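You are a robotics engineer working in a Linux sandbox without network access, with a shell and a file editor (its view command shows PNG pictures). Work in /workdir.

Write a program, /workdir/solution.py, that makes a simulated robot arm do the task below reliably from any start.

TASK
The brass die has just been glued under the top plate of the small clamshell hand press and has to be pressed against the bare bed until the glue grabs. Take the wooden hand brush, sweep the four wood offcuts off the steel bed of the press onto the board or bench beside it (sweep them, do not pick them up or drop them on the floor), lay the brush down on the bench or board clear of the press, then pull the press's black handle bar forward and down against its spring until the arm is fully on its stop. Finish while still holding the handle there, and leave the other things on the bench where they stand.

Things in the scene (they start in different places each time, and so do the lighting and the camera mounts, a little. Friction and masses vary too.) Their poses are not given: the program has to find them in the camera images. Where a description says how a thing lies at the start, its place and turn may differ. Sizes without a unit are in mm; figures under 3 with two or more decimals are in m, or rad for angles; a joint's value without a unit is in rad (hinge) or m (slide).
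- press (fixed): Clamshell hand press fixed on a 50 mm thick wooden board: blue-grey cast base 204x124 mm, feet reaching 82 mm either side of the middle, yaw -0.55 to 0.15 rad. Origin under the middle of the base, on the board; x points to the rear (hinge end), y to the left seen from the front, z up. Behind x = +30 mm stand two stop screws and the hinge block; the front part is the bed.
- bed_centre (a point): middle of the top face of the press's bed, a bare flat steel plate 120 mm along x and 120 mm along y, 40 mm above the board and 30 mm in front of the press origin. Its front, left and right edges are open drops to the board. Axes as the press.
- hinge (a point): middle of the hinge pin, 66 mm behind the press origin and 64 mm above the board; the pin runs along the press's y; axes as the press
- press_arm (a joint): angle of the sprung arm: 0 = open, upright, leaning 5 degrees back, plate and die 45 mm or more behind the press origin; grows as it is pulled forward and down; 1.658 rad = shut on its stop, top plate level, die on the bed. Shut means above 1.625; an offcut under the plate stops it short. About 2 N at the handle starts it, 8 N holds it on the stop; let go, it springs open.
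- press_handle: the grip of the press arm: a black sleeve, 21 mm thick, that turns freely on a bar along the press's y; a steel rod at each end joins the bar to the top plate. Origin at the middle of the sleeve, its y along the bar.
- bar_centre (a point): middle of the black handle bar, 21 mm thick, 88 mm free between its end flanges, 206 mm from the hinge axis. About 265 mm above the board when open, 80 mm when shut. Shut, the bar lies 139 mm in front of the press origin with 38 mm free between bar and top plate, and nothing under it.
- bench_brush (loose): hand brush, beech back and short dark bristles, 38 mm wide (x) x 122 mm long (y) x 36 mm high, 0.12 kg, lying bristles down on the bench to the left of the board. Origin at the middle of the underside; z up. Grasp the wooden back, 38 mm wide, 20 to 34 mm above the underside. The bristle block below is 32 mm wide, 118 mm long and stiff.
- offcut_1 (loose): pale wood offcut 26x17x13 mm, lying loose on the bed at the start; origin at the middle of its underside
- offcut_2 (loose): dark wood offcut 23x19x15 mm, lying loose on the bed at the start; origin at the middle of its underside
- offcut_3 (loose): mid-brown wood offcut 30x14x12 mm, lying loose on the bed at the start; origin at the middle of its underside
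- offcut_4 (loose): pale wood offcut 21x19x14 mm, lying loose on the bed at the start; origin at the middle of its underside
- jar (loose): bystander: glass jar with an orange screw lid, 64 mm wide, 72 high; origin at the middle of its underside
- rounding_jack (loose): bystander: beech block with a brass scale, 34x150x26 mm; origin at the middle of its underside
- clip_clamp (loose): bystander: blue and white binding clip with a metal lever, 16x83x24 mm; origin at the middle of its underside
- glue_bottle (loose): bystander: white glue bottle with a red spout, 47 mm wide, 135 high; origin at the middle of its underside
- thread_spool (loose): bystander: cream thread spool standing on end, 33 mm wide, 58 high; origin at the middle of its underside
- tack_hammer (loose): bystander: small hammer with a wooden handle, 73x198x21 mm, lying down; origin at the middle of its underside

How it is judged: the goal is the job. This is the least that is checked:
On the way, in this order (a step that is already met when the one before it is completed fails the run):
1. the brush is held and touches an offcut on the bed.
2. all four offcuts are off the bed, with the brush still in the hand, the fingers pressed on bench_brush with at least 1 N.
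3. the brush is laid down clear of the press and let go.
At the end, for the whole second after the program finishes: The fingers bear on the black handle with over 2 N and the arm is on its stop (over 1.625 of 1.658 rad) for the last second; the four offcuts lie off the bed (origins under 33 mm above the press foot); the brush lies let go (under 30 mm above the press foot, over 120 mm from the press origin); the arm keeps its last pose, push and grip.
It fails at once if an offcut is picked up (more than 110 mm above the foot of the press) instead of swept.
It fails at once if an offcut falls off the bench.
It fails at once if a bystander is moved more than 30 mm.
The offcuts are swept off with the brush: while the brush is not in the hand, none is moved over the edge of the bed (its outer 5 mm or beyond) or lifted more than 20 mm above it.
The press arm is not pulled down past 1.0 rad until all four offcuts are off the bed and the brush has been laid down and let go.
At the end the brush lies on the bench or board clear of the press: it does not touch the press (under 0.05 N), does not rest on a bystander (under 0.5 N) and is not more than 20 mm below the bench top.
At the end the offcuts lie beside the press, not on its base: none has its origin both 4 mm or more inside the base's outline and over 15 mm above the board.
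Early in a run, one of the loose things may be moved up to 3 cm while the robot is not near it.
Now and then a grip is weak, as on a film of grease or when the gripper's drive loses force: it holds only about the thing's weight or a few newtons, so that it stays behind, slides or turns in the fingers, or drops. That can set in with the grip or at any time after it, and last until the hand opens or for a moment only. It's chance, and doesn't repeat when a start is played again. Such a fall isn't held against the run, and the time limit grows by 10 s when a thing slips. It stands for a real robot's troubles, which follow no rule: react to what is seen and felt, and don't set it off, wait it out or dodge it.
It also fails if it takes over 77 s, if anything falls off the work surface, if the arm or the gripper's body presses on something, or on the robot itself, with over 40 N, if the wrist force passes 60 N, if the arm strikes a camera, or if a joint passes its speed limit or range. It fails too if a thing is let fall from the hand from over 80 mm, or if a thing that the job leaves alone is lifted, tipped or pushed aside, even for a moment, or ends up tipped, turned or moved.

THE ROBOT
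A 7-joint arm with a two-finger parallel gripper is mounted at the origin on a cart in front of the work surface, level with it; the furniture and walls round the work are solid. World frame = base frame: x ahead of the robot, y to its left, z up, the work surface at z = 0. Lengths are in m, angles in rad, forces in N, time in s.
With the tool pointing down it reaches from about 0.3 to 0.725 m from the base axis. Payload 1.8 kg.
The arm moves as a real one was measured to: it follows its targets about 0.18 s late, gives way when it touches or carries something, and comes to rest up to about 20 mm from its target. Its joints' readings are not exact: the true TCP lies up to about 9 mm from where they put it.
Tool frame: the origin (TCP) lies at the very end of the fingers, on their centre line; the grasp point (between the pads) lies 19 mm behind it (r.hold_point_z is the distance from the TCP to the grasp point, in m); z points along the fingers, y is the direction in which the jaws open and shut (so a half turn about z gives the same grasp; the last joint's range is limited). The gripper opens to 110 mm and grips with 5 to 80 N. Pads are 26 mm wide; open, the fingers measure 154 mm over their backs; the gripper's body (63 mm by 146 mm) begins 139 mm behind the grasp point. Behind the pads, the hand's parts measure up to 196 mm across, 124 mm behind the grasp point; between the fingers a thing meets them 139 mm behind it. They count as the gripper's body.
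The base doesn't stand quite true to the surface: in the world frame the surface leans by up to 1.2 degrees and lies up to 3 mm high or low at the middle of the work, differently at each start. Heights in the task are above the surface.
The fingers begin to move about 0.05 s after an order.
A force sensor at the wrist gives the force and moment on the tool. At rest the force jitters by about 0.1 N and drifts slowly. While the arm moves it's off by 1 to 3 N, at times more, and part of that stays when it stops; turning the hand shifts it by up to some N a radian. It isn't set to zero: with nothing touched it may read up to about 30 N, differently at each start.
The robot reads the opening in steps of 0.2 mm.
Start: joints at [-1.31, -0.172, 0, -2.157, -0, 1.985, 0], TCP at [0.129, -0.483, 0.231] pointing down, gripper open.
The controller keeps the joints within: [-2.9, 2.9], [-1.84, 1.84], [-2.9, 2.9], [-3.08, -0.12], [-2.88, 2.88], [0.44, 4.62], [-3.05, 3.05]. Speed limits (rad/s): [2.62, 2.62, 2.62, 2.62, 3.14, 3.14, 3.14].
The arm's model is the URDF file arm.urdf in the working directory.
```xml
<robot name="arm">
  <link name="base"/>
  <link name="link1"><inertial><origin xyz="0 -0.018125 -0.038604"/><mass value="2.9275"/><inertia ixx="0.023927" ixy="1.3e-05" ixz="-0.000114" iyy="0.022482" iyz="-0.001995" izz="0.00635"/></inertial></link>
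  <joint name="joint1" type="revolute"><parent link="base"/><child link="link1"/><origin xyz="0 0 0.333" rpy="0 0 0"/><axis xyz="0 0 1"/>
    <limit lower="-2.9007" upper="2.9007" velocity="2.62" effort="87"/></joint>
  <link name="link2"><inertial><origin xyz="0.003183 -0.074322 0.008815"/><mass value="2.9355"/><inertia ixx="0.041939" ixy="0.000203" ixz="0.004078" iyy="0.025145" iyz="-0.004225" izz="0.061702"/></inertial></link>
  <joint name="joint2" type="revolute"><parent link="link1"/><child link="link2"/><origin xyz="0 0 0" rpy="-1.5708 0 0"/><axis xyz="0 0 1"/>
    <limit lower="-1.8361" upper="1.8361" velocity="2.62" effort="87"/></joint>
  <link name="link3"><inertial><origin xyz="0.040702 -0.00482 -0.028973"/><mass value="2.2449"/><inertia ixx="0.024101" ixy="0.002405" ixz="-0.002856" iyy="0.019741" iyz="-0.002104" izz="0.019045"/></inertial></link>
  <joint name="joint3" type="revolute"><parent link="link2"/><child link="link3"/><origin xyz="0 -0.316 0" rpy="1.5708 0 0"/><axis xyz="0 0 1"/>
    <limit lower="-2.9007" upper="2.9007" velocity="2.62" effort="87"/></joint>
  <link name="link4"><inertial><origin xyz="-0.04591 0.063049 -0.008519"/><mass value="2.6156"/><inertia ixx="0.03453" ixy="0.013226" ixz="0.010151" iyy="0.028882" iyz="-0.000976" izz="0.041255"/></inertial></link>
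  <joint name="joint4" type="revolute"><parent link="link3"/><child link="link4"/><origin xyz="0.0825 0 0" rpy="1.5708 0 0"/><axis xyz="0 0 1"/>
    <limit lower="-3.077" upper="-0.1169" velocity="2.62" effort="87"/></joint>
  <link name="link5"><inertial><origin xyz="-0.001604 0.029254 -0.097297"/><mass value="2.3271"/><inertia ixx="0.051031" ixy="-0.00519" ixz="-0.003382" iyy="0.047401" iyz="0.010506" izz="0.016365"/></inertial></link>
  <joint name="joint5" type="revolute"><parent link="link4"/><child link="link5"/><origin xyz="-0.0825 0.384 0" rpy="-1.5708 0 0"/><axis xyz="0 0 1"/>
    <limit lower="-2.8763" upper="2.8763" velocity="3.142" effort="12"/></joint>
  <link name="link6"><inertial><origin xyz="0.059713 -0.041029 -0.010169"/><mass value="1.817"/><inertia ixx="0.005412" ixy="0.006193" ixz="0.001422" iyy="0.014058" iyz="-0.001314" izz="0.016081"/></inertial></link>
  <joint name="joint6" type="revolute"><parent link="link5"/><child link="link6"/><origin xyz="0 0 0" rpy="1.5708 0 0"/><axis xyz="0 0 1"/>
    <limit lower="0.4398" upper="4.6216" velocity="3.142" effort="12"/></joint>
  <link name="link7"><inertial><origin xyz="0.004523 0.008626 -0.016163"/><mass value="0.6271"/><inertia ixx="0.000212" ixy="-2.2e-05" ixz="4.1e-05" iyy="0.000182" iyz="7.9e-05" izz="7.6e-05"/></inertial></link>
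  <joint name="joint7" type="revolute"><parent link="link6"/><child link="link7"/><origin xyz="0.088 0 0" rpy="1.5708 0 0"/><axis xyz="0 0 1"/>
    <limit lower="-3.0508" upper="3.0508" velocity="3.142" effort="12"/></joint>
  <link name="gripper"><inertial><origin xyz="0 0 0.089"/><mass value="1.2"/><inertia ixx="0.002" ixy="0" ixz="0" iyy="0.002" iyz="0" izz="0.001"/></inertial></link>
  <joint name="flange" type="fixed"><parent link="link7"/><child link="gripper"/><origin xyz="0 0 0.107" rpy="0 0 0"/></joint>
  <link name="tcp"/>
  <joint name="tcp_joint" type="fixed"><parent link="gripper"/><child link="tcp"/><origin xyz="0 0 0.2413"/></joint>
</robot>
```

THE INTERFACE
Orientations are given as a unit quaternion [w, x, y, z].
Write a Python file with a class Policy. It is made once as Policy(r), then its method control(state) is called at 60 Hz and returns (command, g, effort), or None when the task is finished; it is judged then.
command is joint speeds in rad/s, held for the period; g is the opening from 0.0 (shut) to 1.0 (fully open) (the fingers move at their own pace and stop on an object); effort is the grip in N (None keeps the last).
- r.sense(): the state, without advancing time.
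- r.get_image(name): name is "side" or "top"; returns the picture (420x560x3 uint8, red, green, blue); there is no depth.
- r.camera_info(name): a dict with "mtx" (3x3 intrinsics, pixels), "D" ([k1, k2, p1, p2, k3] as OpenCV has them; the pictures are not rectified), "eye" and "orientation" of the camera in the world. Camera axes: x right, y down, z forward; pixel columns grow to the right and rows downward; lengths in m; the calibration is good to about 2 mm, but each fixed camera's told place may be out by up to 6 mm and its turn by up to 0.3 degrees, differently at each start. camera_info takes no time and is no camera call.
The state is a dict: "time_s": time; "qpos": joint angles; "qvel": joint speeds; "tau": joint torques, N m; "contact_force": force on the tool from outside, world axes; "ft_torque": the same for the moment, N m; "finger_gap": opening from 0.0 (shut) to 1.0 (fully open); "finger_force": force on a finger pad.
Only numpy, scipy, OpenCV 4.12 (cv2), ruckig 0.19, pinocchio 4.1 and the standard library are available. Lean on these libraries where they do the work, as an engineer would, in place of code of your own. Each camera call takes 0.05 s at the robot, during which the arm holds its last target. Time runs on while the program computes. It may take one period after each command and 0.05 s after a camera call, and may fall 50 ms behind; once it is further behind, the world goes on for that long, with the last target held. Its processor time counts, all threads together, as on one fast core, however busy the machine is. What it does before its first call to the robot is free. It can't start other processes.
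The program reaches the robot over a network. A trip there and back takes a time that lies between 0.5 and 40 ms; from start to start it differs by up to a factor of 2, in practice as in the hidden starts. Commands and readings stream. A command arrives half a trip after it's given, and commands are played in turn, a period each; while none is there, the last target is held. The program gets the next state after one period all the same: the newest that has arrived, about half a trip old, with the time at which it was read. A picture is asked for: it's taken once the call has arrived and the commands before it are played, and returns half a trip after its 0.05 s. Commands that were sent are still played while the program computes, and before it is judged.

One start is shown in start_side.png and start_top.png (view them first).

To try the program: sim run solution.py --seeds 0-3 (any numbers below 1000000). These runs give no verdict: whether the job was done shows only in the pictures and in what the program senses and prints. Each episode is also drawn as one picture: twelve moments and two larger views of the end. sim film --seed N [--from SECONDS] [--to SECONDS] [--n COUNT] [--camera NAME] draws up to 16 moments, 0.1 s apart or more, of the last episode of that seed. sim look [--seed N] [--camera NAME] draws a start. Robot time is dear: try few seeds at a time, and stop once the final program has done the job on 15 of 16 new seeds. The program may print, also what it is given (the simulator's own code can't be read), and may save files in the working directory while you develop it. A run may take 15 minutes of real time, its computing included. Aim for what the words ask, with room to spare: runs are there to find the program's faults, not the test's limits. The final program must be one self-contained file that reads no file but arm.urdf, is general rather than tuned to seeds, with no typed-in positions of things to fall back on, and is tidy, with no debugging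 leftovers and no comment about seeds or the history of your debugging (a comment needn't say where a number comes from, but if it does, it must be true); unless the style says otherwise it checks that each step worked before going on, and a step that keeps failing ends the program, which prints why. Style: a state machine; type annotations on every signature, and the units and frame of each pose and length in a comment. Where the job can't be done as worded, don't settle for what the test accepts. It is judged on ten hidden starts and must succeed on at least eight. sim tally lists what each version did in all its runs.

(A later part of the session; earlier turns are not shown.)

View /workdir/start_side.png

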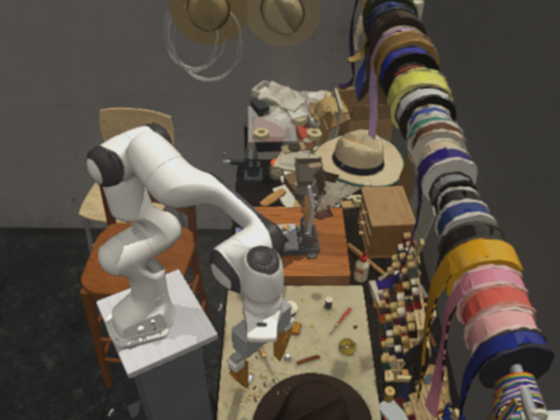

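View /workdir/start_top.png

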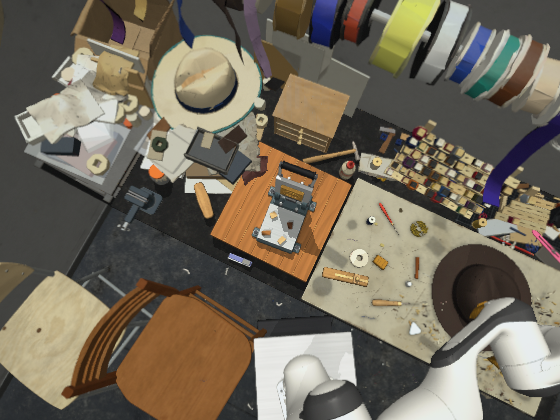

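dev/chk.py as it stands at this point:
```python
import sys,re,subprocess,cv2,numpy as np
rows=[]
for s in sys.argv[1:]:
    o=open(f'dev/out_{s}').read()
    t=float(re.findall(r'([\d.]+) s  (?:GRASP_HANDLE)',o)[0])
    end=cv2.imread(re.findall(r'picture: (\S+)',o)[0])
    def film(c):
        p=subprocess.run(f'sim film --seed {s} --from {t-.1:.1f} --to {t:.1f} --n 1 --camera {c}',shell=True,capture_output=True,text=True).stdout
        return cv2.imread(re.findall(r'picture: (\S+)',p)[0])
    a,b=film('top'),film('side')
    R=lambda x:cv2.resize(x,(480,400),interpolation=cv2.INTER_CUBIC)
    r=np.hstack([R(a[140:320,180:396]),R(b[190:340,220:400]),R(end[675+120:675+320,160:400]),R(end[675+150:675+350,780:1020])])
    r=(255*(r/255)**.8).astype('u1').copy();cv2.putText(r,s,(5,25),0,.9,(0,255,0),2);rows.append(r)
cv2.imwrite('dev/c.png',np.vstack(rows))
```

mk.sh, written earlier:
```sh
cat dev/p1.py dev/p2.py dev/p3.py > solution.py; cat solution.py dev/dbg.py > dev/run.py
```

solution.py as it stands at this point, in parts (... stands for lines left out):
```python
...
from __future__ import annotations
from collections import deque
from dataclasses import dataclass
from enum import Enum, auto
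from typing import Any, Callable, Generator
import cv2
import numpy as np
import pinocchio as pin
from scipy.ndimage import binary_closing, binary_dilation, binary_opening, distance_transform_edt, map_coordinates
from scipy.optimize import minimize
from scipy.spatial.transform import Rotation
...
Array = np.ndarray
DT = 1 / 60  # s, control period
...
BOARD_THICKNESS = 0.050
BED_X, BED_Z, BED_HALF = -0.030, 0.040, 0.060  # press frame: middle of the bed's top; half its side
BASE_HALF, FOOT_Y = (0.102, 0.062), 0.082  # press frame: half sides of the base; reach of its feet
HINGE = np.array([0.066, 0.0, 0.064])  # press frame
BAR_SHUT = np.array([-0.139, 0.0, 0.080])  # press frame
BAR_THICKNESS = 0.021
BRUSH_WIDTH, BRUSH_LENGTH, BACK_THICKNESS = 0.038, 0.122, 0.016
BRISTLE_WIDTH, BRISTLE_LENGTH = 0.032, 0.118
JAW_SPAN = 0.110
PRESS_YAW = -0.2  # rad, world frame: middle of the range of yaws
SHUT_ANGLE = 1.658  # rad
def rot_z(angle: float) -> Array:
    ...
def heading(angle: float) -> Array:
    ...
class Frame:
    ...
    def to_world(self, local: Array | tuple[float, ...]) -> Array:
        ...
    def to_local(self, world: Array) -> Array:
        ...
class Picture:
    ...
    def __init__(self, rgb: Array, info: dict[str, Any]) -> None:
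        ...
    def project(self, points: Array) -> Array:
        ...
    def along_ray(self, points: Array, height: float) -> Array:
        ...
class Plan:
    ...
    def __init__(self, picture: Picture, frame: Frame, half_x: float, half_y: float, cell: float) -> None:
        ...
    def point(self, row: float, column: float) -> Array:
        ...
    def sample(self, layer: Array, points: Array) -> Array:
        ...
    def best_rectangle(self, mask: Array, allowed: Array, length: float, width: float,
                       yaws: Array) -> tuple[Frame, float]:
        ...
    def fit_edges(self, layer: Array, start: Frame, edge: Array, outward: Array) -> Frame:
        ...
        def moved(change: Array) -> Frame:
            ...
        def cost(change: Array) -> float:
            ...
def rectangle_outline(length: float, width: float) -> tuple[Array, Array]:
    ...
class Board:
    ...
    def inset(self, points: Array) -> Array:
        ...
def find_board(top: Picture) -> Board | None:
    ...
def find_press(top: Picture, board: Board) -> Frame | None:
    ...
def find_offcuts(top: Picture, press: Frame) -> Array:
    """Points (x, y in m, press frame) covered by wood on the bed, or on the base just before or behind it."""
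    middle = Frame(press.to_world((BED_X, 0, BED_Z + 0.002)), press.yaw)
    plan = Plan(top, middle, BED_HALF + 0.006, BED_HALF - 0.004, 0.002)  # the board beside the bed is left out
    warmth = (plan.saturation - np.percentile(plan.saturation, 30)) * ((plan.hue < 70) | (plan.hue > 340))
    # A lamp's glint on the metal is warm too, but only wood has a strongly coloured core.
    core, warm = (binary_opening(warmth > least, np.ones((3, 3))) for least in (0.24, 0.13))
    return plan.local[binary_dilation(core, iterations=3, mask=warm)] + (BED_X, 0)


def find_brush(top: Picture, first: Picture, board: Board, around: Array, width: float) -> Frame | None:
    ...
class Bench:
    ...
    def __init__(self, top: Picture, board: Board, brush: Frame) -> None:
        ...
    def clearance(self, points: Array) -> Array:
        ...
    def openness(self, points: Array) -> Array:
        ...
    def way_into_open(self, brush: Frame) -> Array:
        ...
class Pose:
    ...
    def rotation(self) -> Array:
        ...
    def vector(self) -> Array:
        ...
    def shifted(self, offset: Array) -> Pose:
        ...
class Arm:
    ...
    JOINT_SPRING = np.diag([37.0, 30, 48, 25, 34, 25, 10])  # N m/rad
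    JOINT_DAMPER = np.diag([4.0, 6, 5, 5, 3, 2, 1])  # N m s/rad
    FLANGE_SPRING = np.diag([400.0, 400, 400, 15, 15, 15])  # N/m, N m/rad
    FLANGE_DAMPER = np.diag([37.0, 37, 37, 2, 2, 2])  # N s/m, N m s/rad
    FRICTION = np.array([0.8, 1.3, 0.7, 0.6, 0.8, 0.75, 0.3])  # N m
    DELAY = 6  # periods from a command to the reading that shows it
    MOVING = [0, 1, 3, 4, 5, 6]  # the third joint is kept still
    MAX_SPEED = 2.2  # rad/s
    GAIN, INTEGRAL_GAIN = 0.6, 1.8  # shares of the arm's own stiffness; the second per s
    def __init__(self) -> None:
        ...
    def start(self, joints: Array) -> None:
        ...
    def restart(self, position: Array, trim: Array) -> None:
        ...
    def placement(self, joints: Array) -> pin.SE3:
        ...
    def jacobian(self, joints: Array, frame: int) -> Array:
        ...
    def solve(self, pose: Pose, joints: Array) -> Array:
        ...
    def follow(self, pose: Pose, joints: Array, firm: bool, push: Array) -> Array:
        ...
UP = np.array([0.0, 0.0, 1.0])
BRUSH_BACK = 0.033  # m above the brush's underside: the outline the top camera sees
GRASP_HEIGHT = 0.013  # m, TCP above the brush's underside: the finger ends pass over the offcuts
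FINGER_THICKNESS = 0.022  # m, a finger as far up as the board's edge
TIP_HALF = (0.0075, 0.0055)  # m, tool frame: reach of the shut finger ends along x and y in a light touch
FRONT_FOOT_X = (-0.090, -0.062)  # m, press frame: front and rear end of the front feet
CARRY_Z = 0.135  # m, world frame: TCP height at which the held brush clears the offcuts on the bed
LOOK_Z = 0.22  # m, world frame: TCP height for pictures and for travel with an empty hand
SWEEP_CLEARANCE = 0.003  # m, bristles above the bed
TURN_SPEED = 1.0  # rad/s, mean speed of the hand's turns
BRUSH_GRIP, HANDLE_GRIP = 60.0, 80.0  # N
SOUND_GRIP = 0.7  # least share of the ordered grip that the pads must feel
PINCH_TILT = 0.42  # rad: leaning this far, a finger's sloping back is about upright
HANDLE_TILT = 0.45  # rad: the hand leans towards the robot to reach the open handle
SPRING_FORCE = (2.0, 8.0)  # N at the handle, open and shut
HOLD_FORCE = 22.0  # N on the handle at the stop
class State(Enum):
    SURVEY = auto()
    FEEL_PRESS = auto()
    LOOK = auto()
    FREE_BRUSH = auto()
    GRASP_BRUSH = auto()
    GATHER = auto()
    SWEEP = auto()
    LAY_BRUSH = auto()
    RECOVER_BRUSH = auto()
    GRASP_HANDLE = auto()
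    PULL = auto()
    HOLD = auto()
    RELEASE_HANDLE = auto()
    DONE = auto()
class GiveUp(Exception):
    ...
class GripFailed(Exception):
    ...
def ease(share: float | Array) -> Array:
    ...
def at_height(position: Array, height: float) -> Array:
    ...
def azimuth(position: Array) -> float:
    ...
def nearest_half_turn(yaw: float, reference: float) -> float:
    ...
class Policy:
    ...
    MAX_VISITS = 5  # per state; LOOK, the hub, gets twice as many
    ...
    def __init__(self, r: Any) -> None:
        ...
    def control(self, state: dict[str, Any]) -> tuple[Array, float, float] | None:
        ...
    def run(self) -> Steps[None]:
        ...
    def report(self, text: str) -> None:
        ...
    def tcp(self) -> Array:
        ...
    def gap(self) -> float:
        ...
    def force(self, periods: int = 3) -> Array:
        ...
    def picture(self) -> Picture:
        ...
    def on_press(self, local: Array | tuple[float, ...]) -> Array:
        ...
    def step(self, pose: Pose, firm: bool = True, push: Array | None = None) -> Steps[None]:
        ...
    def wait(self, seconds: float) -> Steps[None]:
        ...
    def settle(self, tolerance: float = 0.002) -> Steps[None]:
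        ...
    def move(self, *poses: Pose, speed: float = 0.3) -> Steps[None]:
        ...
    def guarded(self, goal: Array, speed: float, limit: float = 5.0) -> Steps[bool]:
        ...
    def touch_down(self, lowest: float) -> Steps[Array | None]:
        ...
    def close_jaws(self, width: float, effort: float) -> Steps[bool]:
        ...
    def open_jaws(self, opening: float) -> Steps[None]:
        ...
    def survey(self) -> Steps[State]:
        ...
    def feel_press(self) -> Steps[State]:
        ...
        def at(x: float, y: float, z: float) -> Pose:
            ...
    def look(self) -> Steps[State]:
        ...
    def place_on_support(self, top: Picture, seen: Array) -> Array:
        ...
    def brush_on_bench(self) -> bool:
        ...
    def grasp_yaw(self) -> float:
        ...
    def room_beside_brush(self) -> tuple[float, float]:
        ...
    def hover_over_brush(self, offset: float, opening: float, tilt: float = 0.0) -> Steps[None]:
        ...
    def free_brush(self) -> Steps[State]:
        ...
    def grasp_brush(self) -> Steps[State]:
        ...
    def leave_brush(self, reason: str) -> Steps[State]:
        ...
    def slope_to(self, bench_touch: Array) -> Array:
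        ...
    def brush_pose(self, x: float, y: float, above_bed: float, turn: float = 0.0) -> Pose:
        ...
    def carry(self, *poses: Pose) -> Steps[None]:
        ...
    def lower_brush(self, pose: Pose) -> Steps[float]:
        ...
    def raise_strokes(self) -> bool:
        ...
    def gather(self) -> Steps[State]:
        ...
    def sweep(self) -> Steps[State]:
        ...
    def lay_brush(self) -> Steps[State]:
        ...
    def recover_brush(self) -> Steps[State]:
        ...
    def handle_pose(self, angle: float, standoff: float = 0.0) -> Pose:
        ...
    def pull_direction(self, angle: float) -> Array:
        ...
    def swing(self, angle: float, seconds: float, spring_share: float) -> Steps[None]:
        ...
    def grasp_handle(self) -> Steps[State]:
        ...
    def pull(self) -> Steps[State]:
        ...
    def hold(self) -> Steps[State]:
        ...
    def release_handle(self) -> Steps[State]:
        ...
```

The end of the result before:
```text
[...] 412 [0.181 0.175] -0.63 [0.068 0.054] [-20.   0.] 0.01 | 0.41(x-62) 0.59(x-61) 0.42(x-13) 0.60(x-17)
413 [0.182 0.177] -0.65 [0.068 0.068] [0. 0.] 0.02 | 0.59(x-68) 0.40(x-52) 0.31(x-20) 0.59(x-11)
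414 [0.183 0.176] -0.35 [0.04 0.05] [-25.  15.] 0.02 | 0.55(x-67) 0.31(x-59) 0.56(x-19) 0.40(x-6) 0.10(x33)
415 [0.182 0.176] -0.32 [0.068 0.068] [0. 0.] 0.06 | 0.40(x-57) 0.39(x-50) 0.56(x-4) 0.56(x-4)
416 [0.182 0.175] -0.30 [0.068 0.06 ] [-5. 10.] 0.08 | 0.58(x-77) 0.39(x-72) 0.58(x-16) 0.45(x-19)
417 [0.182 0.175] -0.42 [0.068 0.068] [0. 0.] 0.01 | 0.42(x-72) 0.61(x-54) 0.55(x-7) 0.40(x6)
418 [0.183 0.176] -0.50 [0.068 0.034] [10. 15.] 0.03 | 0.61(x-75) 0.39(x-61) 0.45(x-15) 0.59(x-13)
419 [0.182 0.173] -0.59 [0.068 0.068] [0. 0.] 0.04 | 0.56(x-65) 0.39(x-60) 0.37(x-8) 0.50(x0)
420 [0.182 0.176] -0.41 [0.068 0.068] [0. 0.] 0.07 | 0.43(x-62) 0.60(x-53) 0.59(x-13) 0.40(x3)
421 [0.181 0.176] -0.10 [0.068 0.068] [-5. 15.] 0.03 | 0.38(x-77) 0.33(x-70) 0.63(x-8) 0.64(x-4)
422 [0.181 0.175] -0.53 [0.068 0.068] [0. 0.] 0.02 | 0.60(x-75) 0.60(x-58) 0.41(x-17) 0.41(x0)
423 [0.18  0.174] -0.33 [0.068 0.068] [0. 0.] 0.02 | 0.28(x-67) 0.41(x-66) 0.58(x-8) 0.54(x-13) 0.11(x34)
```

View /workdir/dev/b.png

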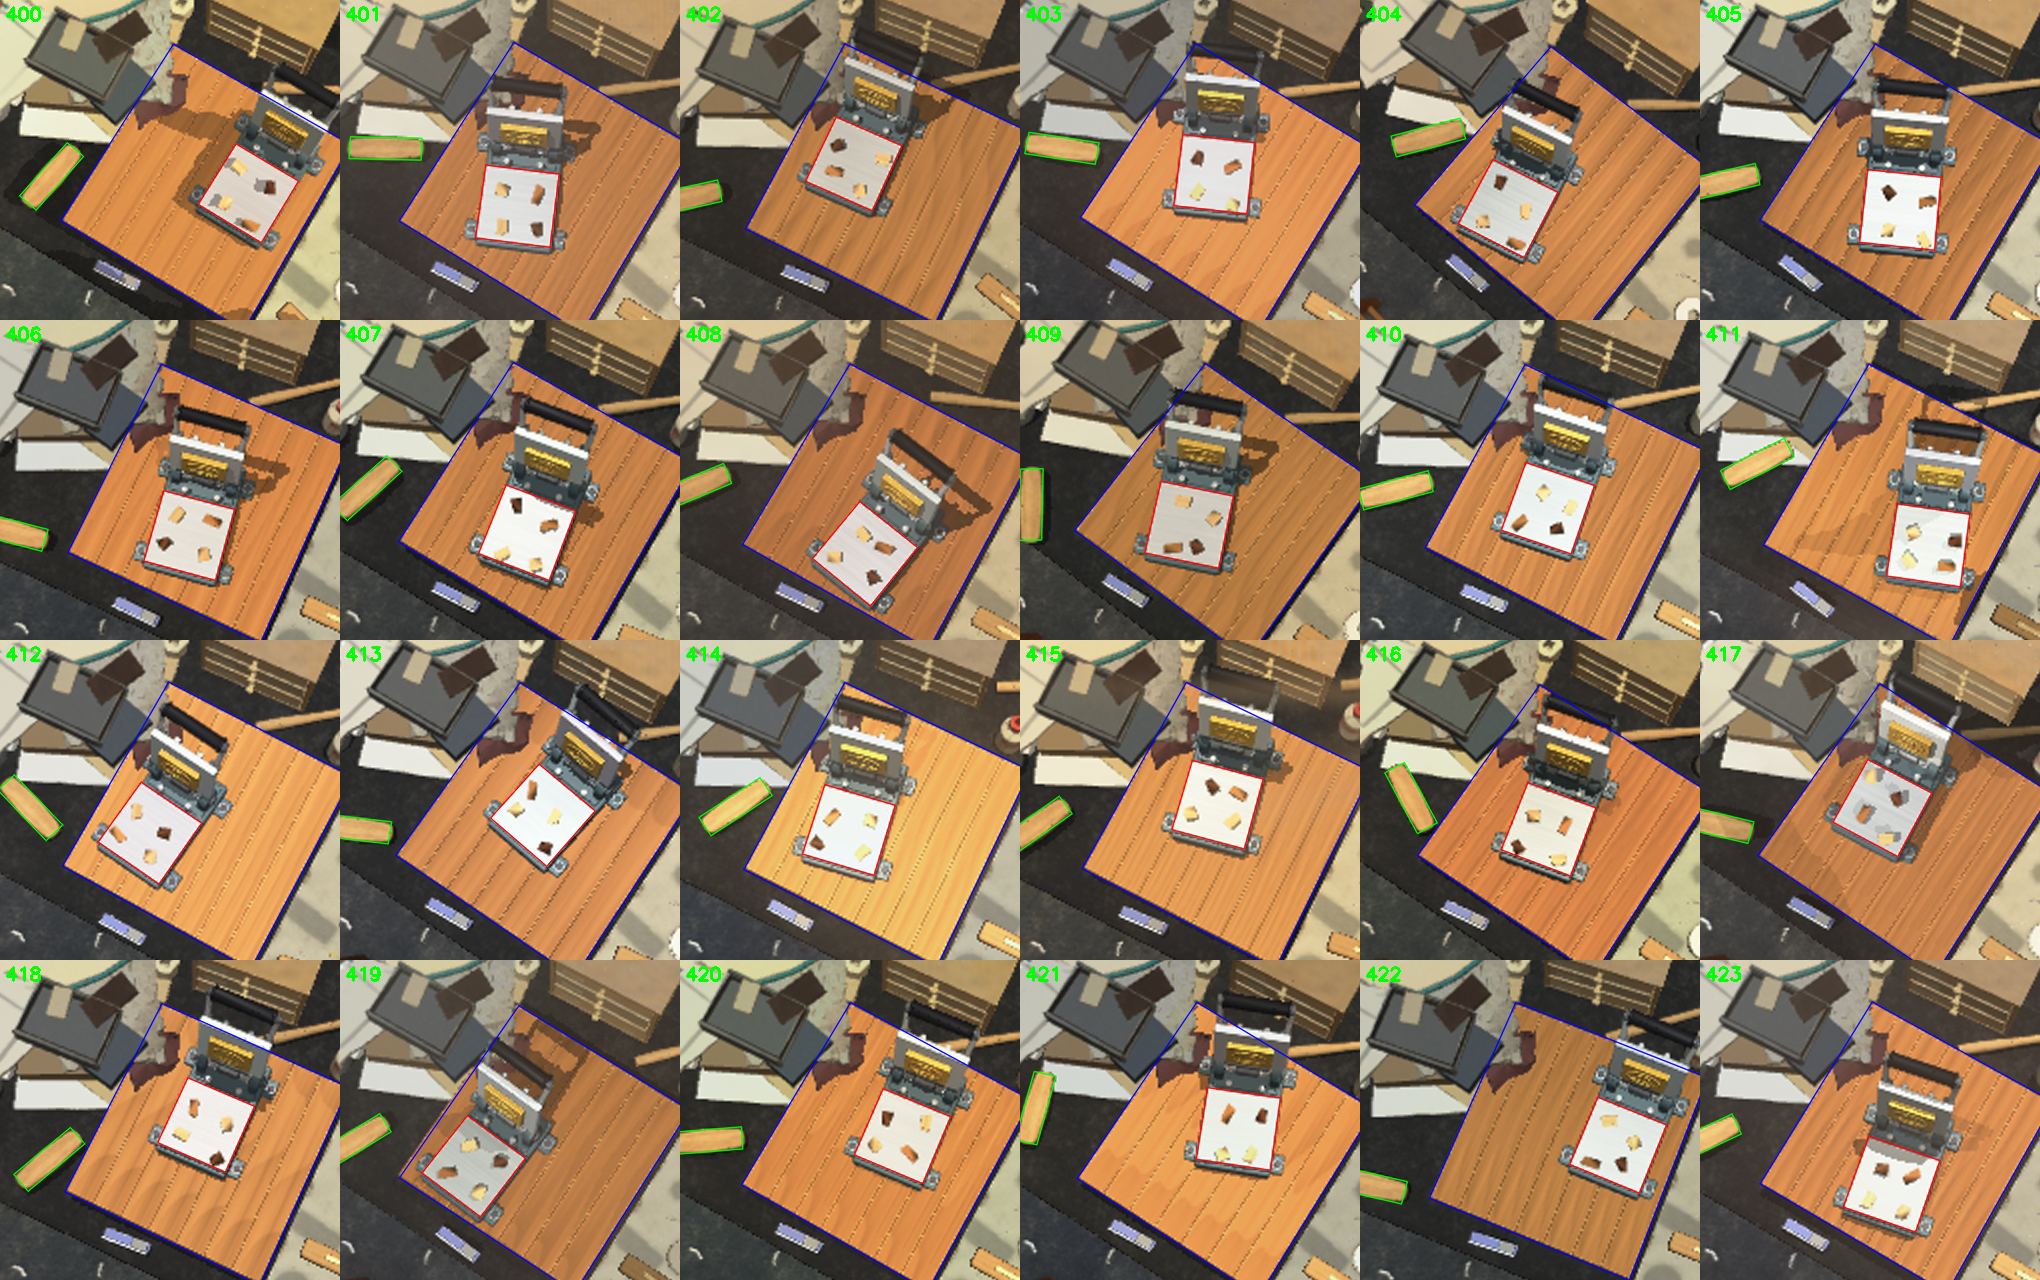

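```bash
cd /workdir && sed -i 's/for least in (0.24, 0.13)/for least in (0.21, 0.13)/' dev/p1.py && sh dev/mk.sh && md5sum solution.py && echo 300 500 501 502 503 | tr ' ' '\n' | xargs -P4 -I{} sh -c "sim run solution.py --seeds {} > dev/out_{} 2>&1"; cat > dev/sum.sh <<'E'
for s in "$@"; do grep -v -e '^1 run' -e printed: -e "drawn, pic" dev/out_$s | sed 's/peaks (.*limit)//' | tr -s ' \n' ' '; echo; done
E
sh dev/sum.sh 300 500 501 502 503; python3 dev/chk.py 500 501 502 503
```

View /workdir/dev/c.png

```text
d392711d120f4c74acfa4f04d36559f8  solution.py
seed 300: ran (42.61 s, 0.15 s of it while the program computed) : {'wrist_N': 22.57, 'joint_speed': 0.68} 0.0 s SURVEY 0.1 s FEEL_PRESS 9.1 s LOOK 10.9 s GRASP_BRUSH 15.7 s GATHER 20.4 s SWEEP 24.9 s LAY_BRUSH 30.4 s LOOK 31.8 s GRASP_HANDLE 36.1 s PULL 40.0 s HOLD 41.3 s done: the press is held shut 
seed 500: ran (43.69 s, 0.13 s of it while the program computed) : {'wrist_N': 22.23, 'joint_speed': 0.57} 0.0 s SURVEY 0.1 s FEEL_PRESS 9.3 s LOOK 11.0 s GRASP_BRUSH 16.7 s GATHER 21.6 s SWEEP 26.1 s LAY_BRUSH 31.5 s LOOK 32.9 s GRASP_HANDLE 37.2 s PULL 41.0 s HOLD 42.4 s done: the press is held shut 
seed 501: ran (44.82 s, 0.23 s of it while the program computed) : {'wrist_N': 22.17, 'joint_speed': 0.65} 0.0 s SURVEY 0.1 s FEEL_PRESS 9.9 s LOOK 12.3 s GRASP_BRUSH 17.2 s GATHER 22.5 s SWEEP 26.9 s LAY_BRUSH 32.7 s LOOK 34.1 s GRASP_HANDLE 38.4 s PULL 42.1 s HOLD 43.5 s done: the press is held shut 
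seed 502: ran (41.63 s, 0.15 s of it while the program computed) : {'wrist_N': 22.33, 'joint_speed': 0.63} 0.0 s SURVEY 0.1 s FEEL_PRESS 8.9 s LOOK 10.6 s GRASP_BRUSH 15.3 s GATHER 19.9 s SWEEP 24.4 s LAY_BRUSH 29.6 s LOOK 30.9 s GRASP_HANDLE 35.2 s PULL 39.0 s HOLD 40.3 s done: the press is held shut 
seed 503: ran (44.17 s, 0.15 s of it while the program computed) : {'wrist_N': 22.34, 'joint_speed': 0.63} 0.0 s SURVEY 0.1 s FEEL_PRESS 9.1 s LOOK 11.4 s GRASP_BRUSH 16.9 s GATHER 21.5 s SWEEP 25.9 s LAY_BRUSH 31.9 s LOOK 33.3 s GRASP_HANDLE 37.7 s PULL 41.5 s HOLD 42.9 s done: the press is held shut
```

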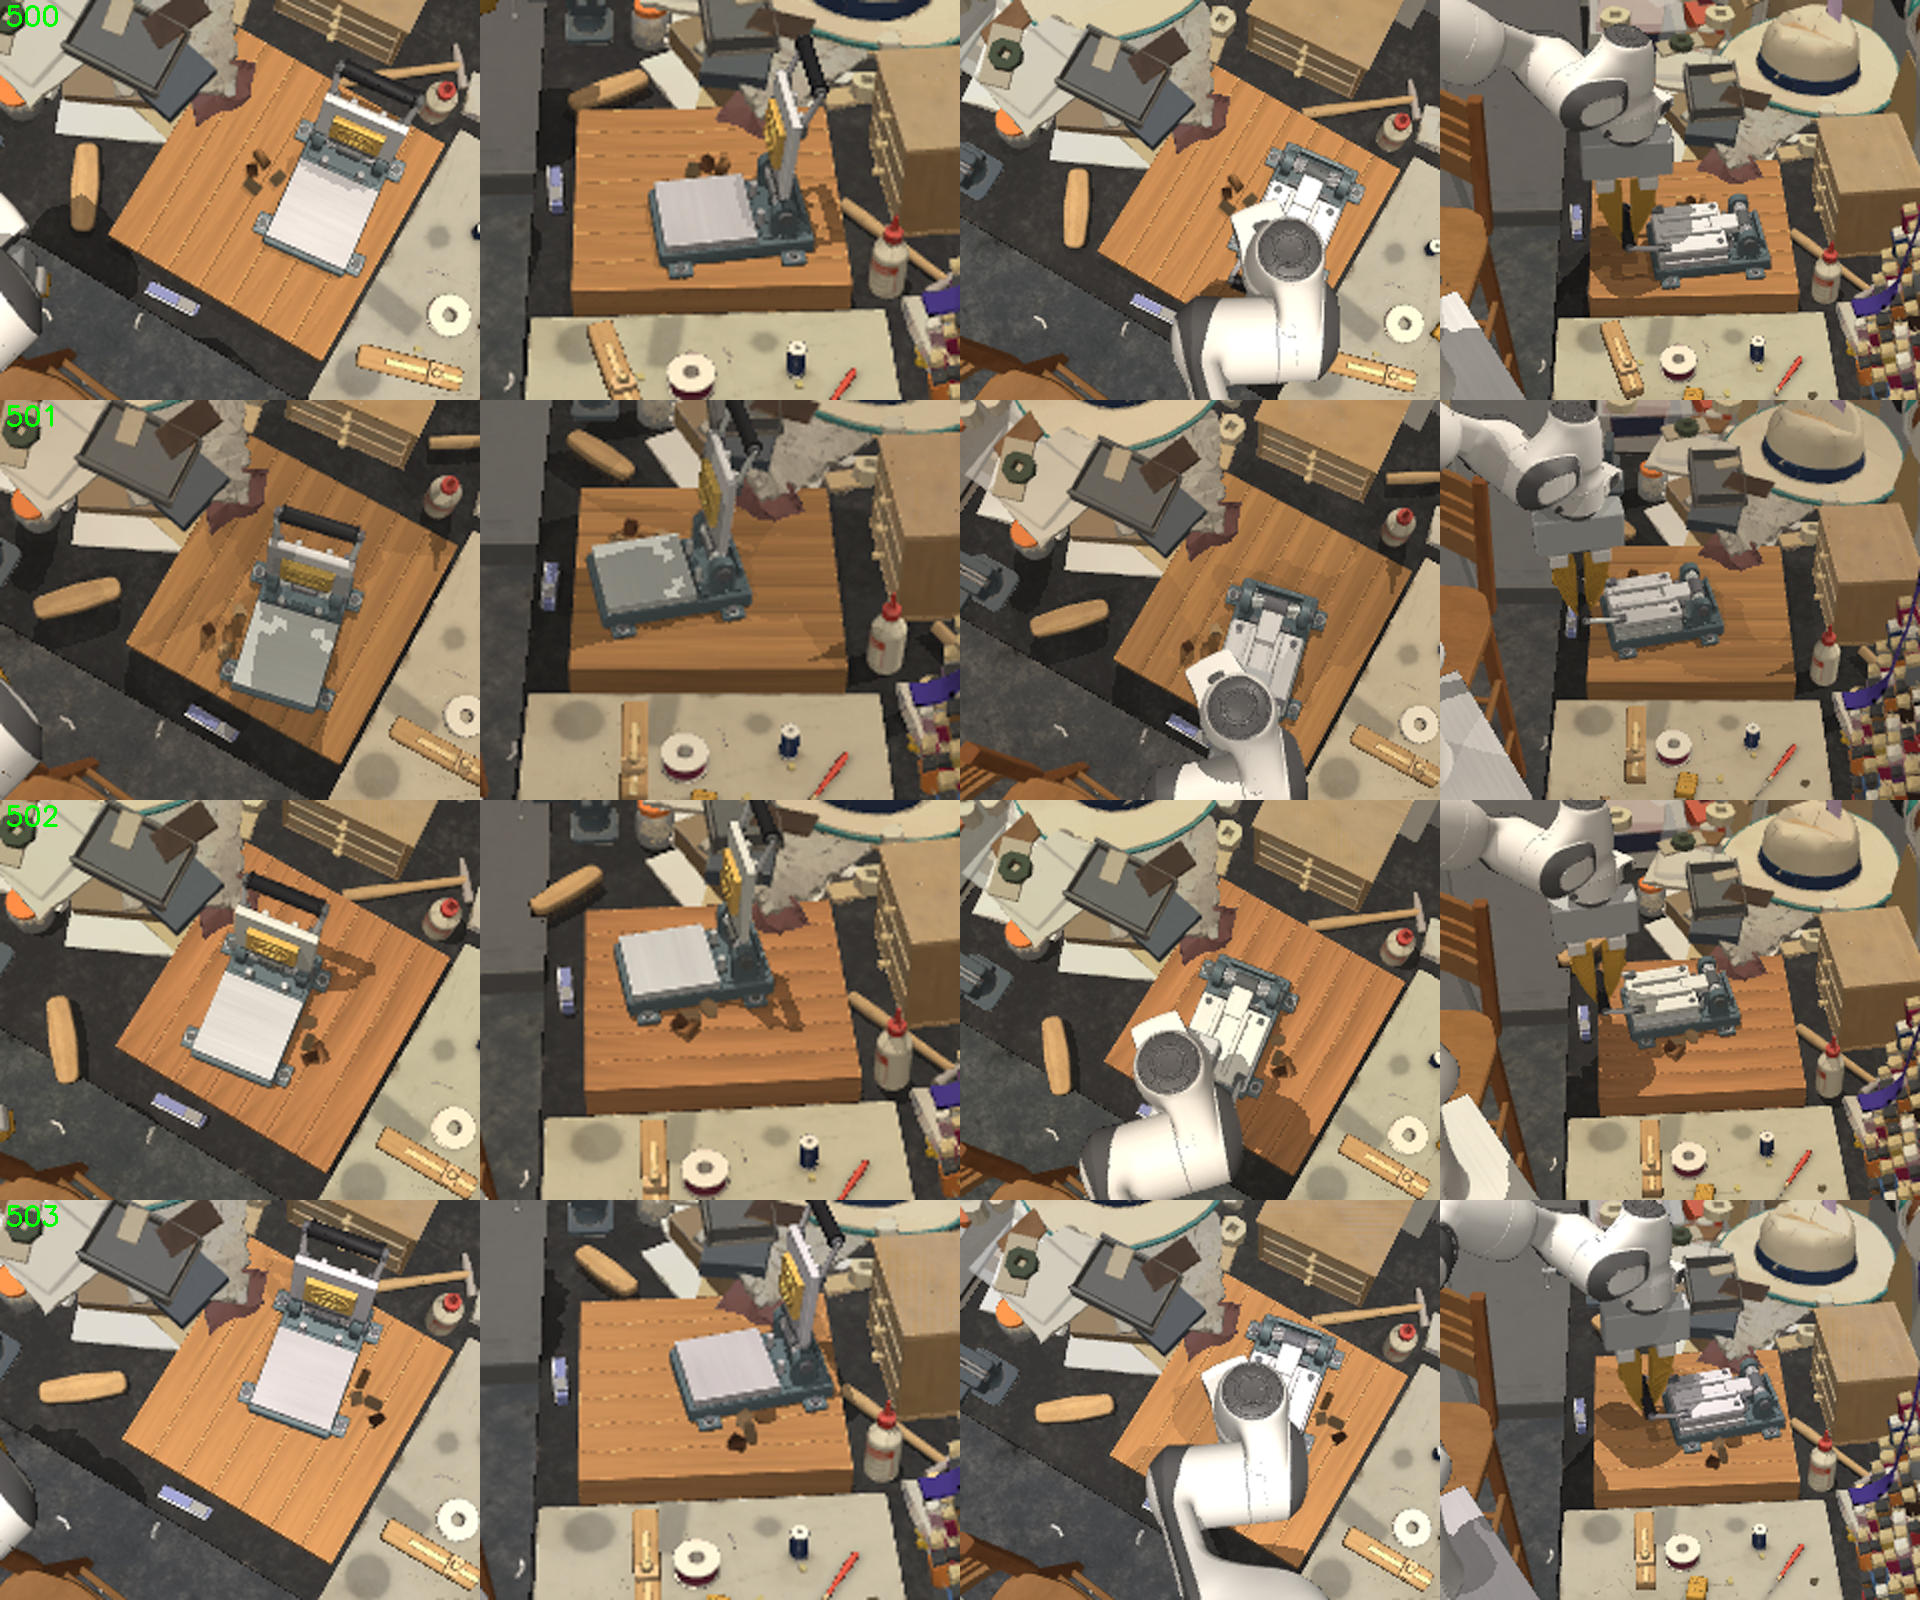

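```bash
cd /workdir && seq 504 507 | xargs -P4 -I{} sh -c "sim run solution.py --seeds {} > dev/out_{} 2>&1"; sh dev/sum.sh 504 505 506 507; python3 dev/chk.py 504 505 506 507; sim tally | tail -2
```

View /workdir/dev/c.png

```text
seed 504: ran (44.01 s, 0.13 s of it while the program computed) : {'wrist_N': 22.59, 'joint_speed': 0.69} 0.0 s SURVEY 0.1 s FEEL_PRESS 9.5 s LOOK 11.3 s GRASP_BRUSH 16.9 s GATHER 22.2 s SWEEP 26.6 s LAY_BRUSH 31.8 s LOOK 33.2 s GRASP_HANDLE 37.5 s PULL 41.3 s HOLD 42.7 s done: the press is held shut 
seed 505: ran (43.67 s, 0.14 s of it while the program computed) : {'wrist_N': 22.28, 'joint_speed': 0.69} 0.0 s SURVEY 0.1 s FEEL_PRESS 9.4 s LOOK 11.1 s GRASP_BRUSH 16.7 s GATHER 21.8 s SWEEP 26.3 s LAY_BRUSH 31.6 s LOOK 33.0 s GRASP_HANDLE 37.2 s PULL 41.0 s HOLD 42.4 s done: the press is held shut 
seed 506: ran (42.41 s, 0.15 s of it while the program computed) : {'wrist_N': 22.28, 'joint_speed': 0.68} 0.0 s SURVEY 0.1 s FEEL_PRESS 8.7 s LOOK 10.4 s GRASP_BRUSH 15.3 s GATHER 20.1 s SWEEP 24.6 s LAY_BRUSH 30.2 s LOOK 31.6 s GRASP_HANDLE 36.0 s PULL 39.8 s HOLD 41.1 s done: the press is held shut 
seed 507: ran (43.27 s, 0.12 s of it while the program computed) : {'wrist_N': 22.53, 'joint_speed': 0.69} 0.0 s SURVEY 0.1 s FEEL_PRESS 9.1 s LOOK 10.7 s GRASP_BRUSH 16.2 s GATHER 21.3 s SWEEP 25.8 s LAY_BRUSH 31.0 s LOOK 32.4 s GRASP_HANDLE 36.8 s PULL 40.6 s HOLD 42.0 s done: the press is held shut 
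version 15, dev/run_cut.py: 1 runs, on seeds 300; peak wrist force 12 N, highest fall 14 mm, largest shift of a thing to be left alone 0 mm
version 16, solution.py as it stands: 9 runs, on seeds 300,500-507; peak wrist force 23 N, highest fall 17 mm, largest shift of a thing to be left alone 0 mm
```

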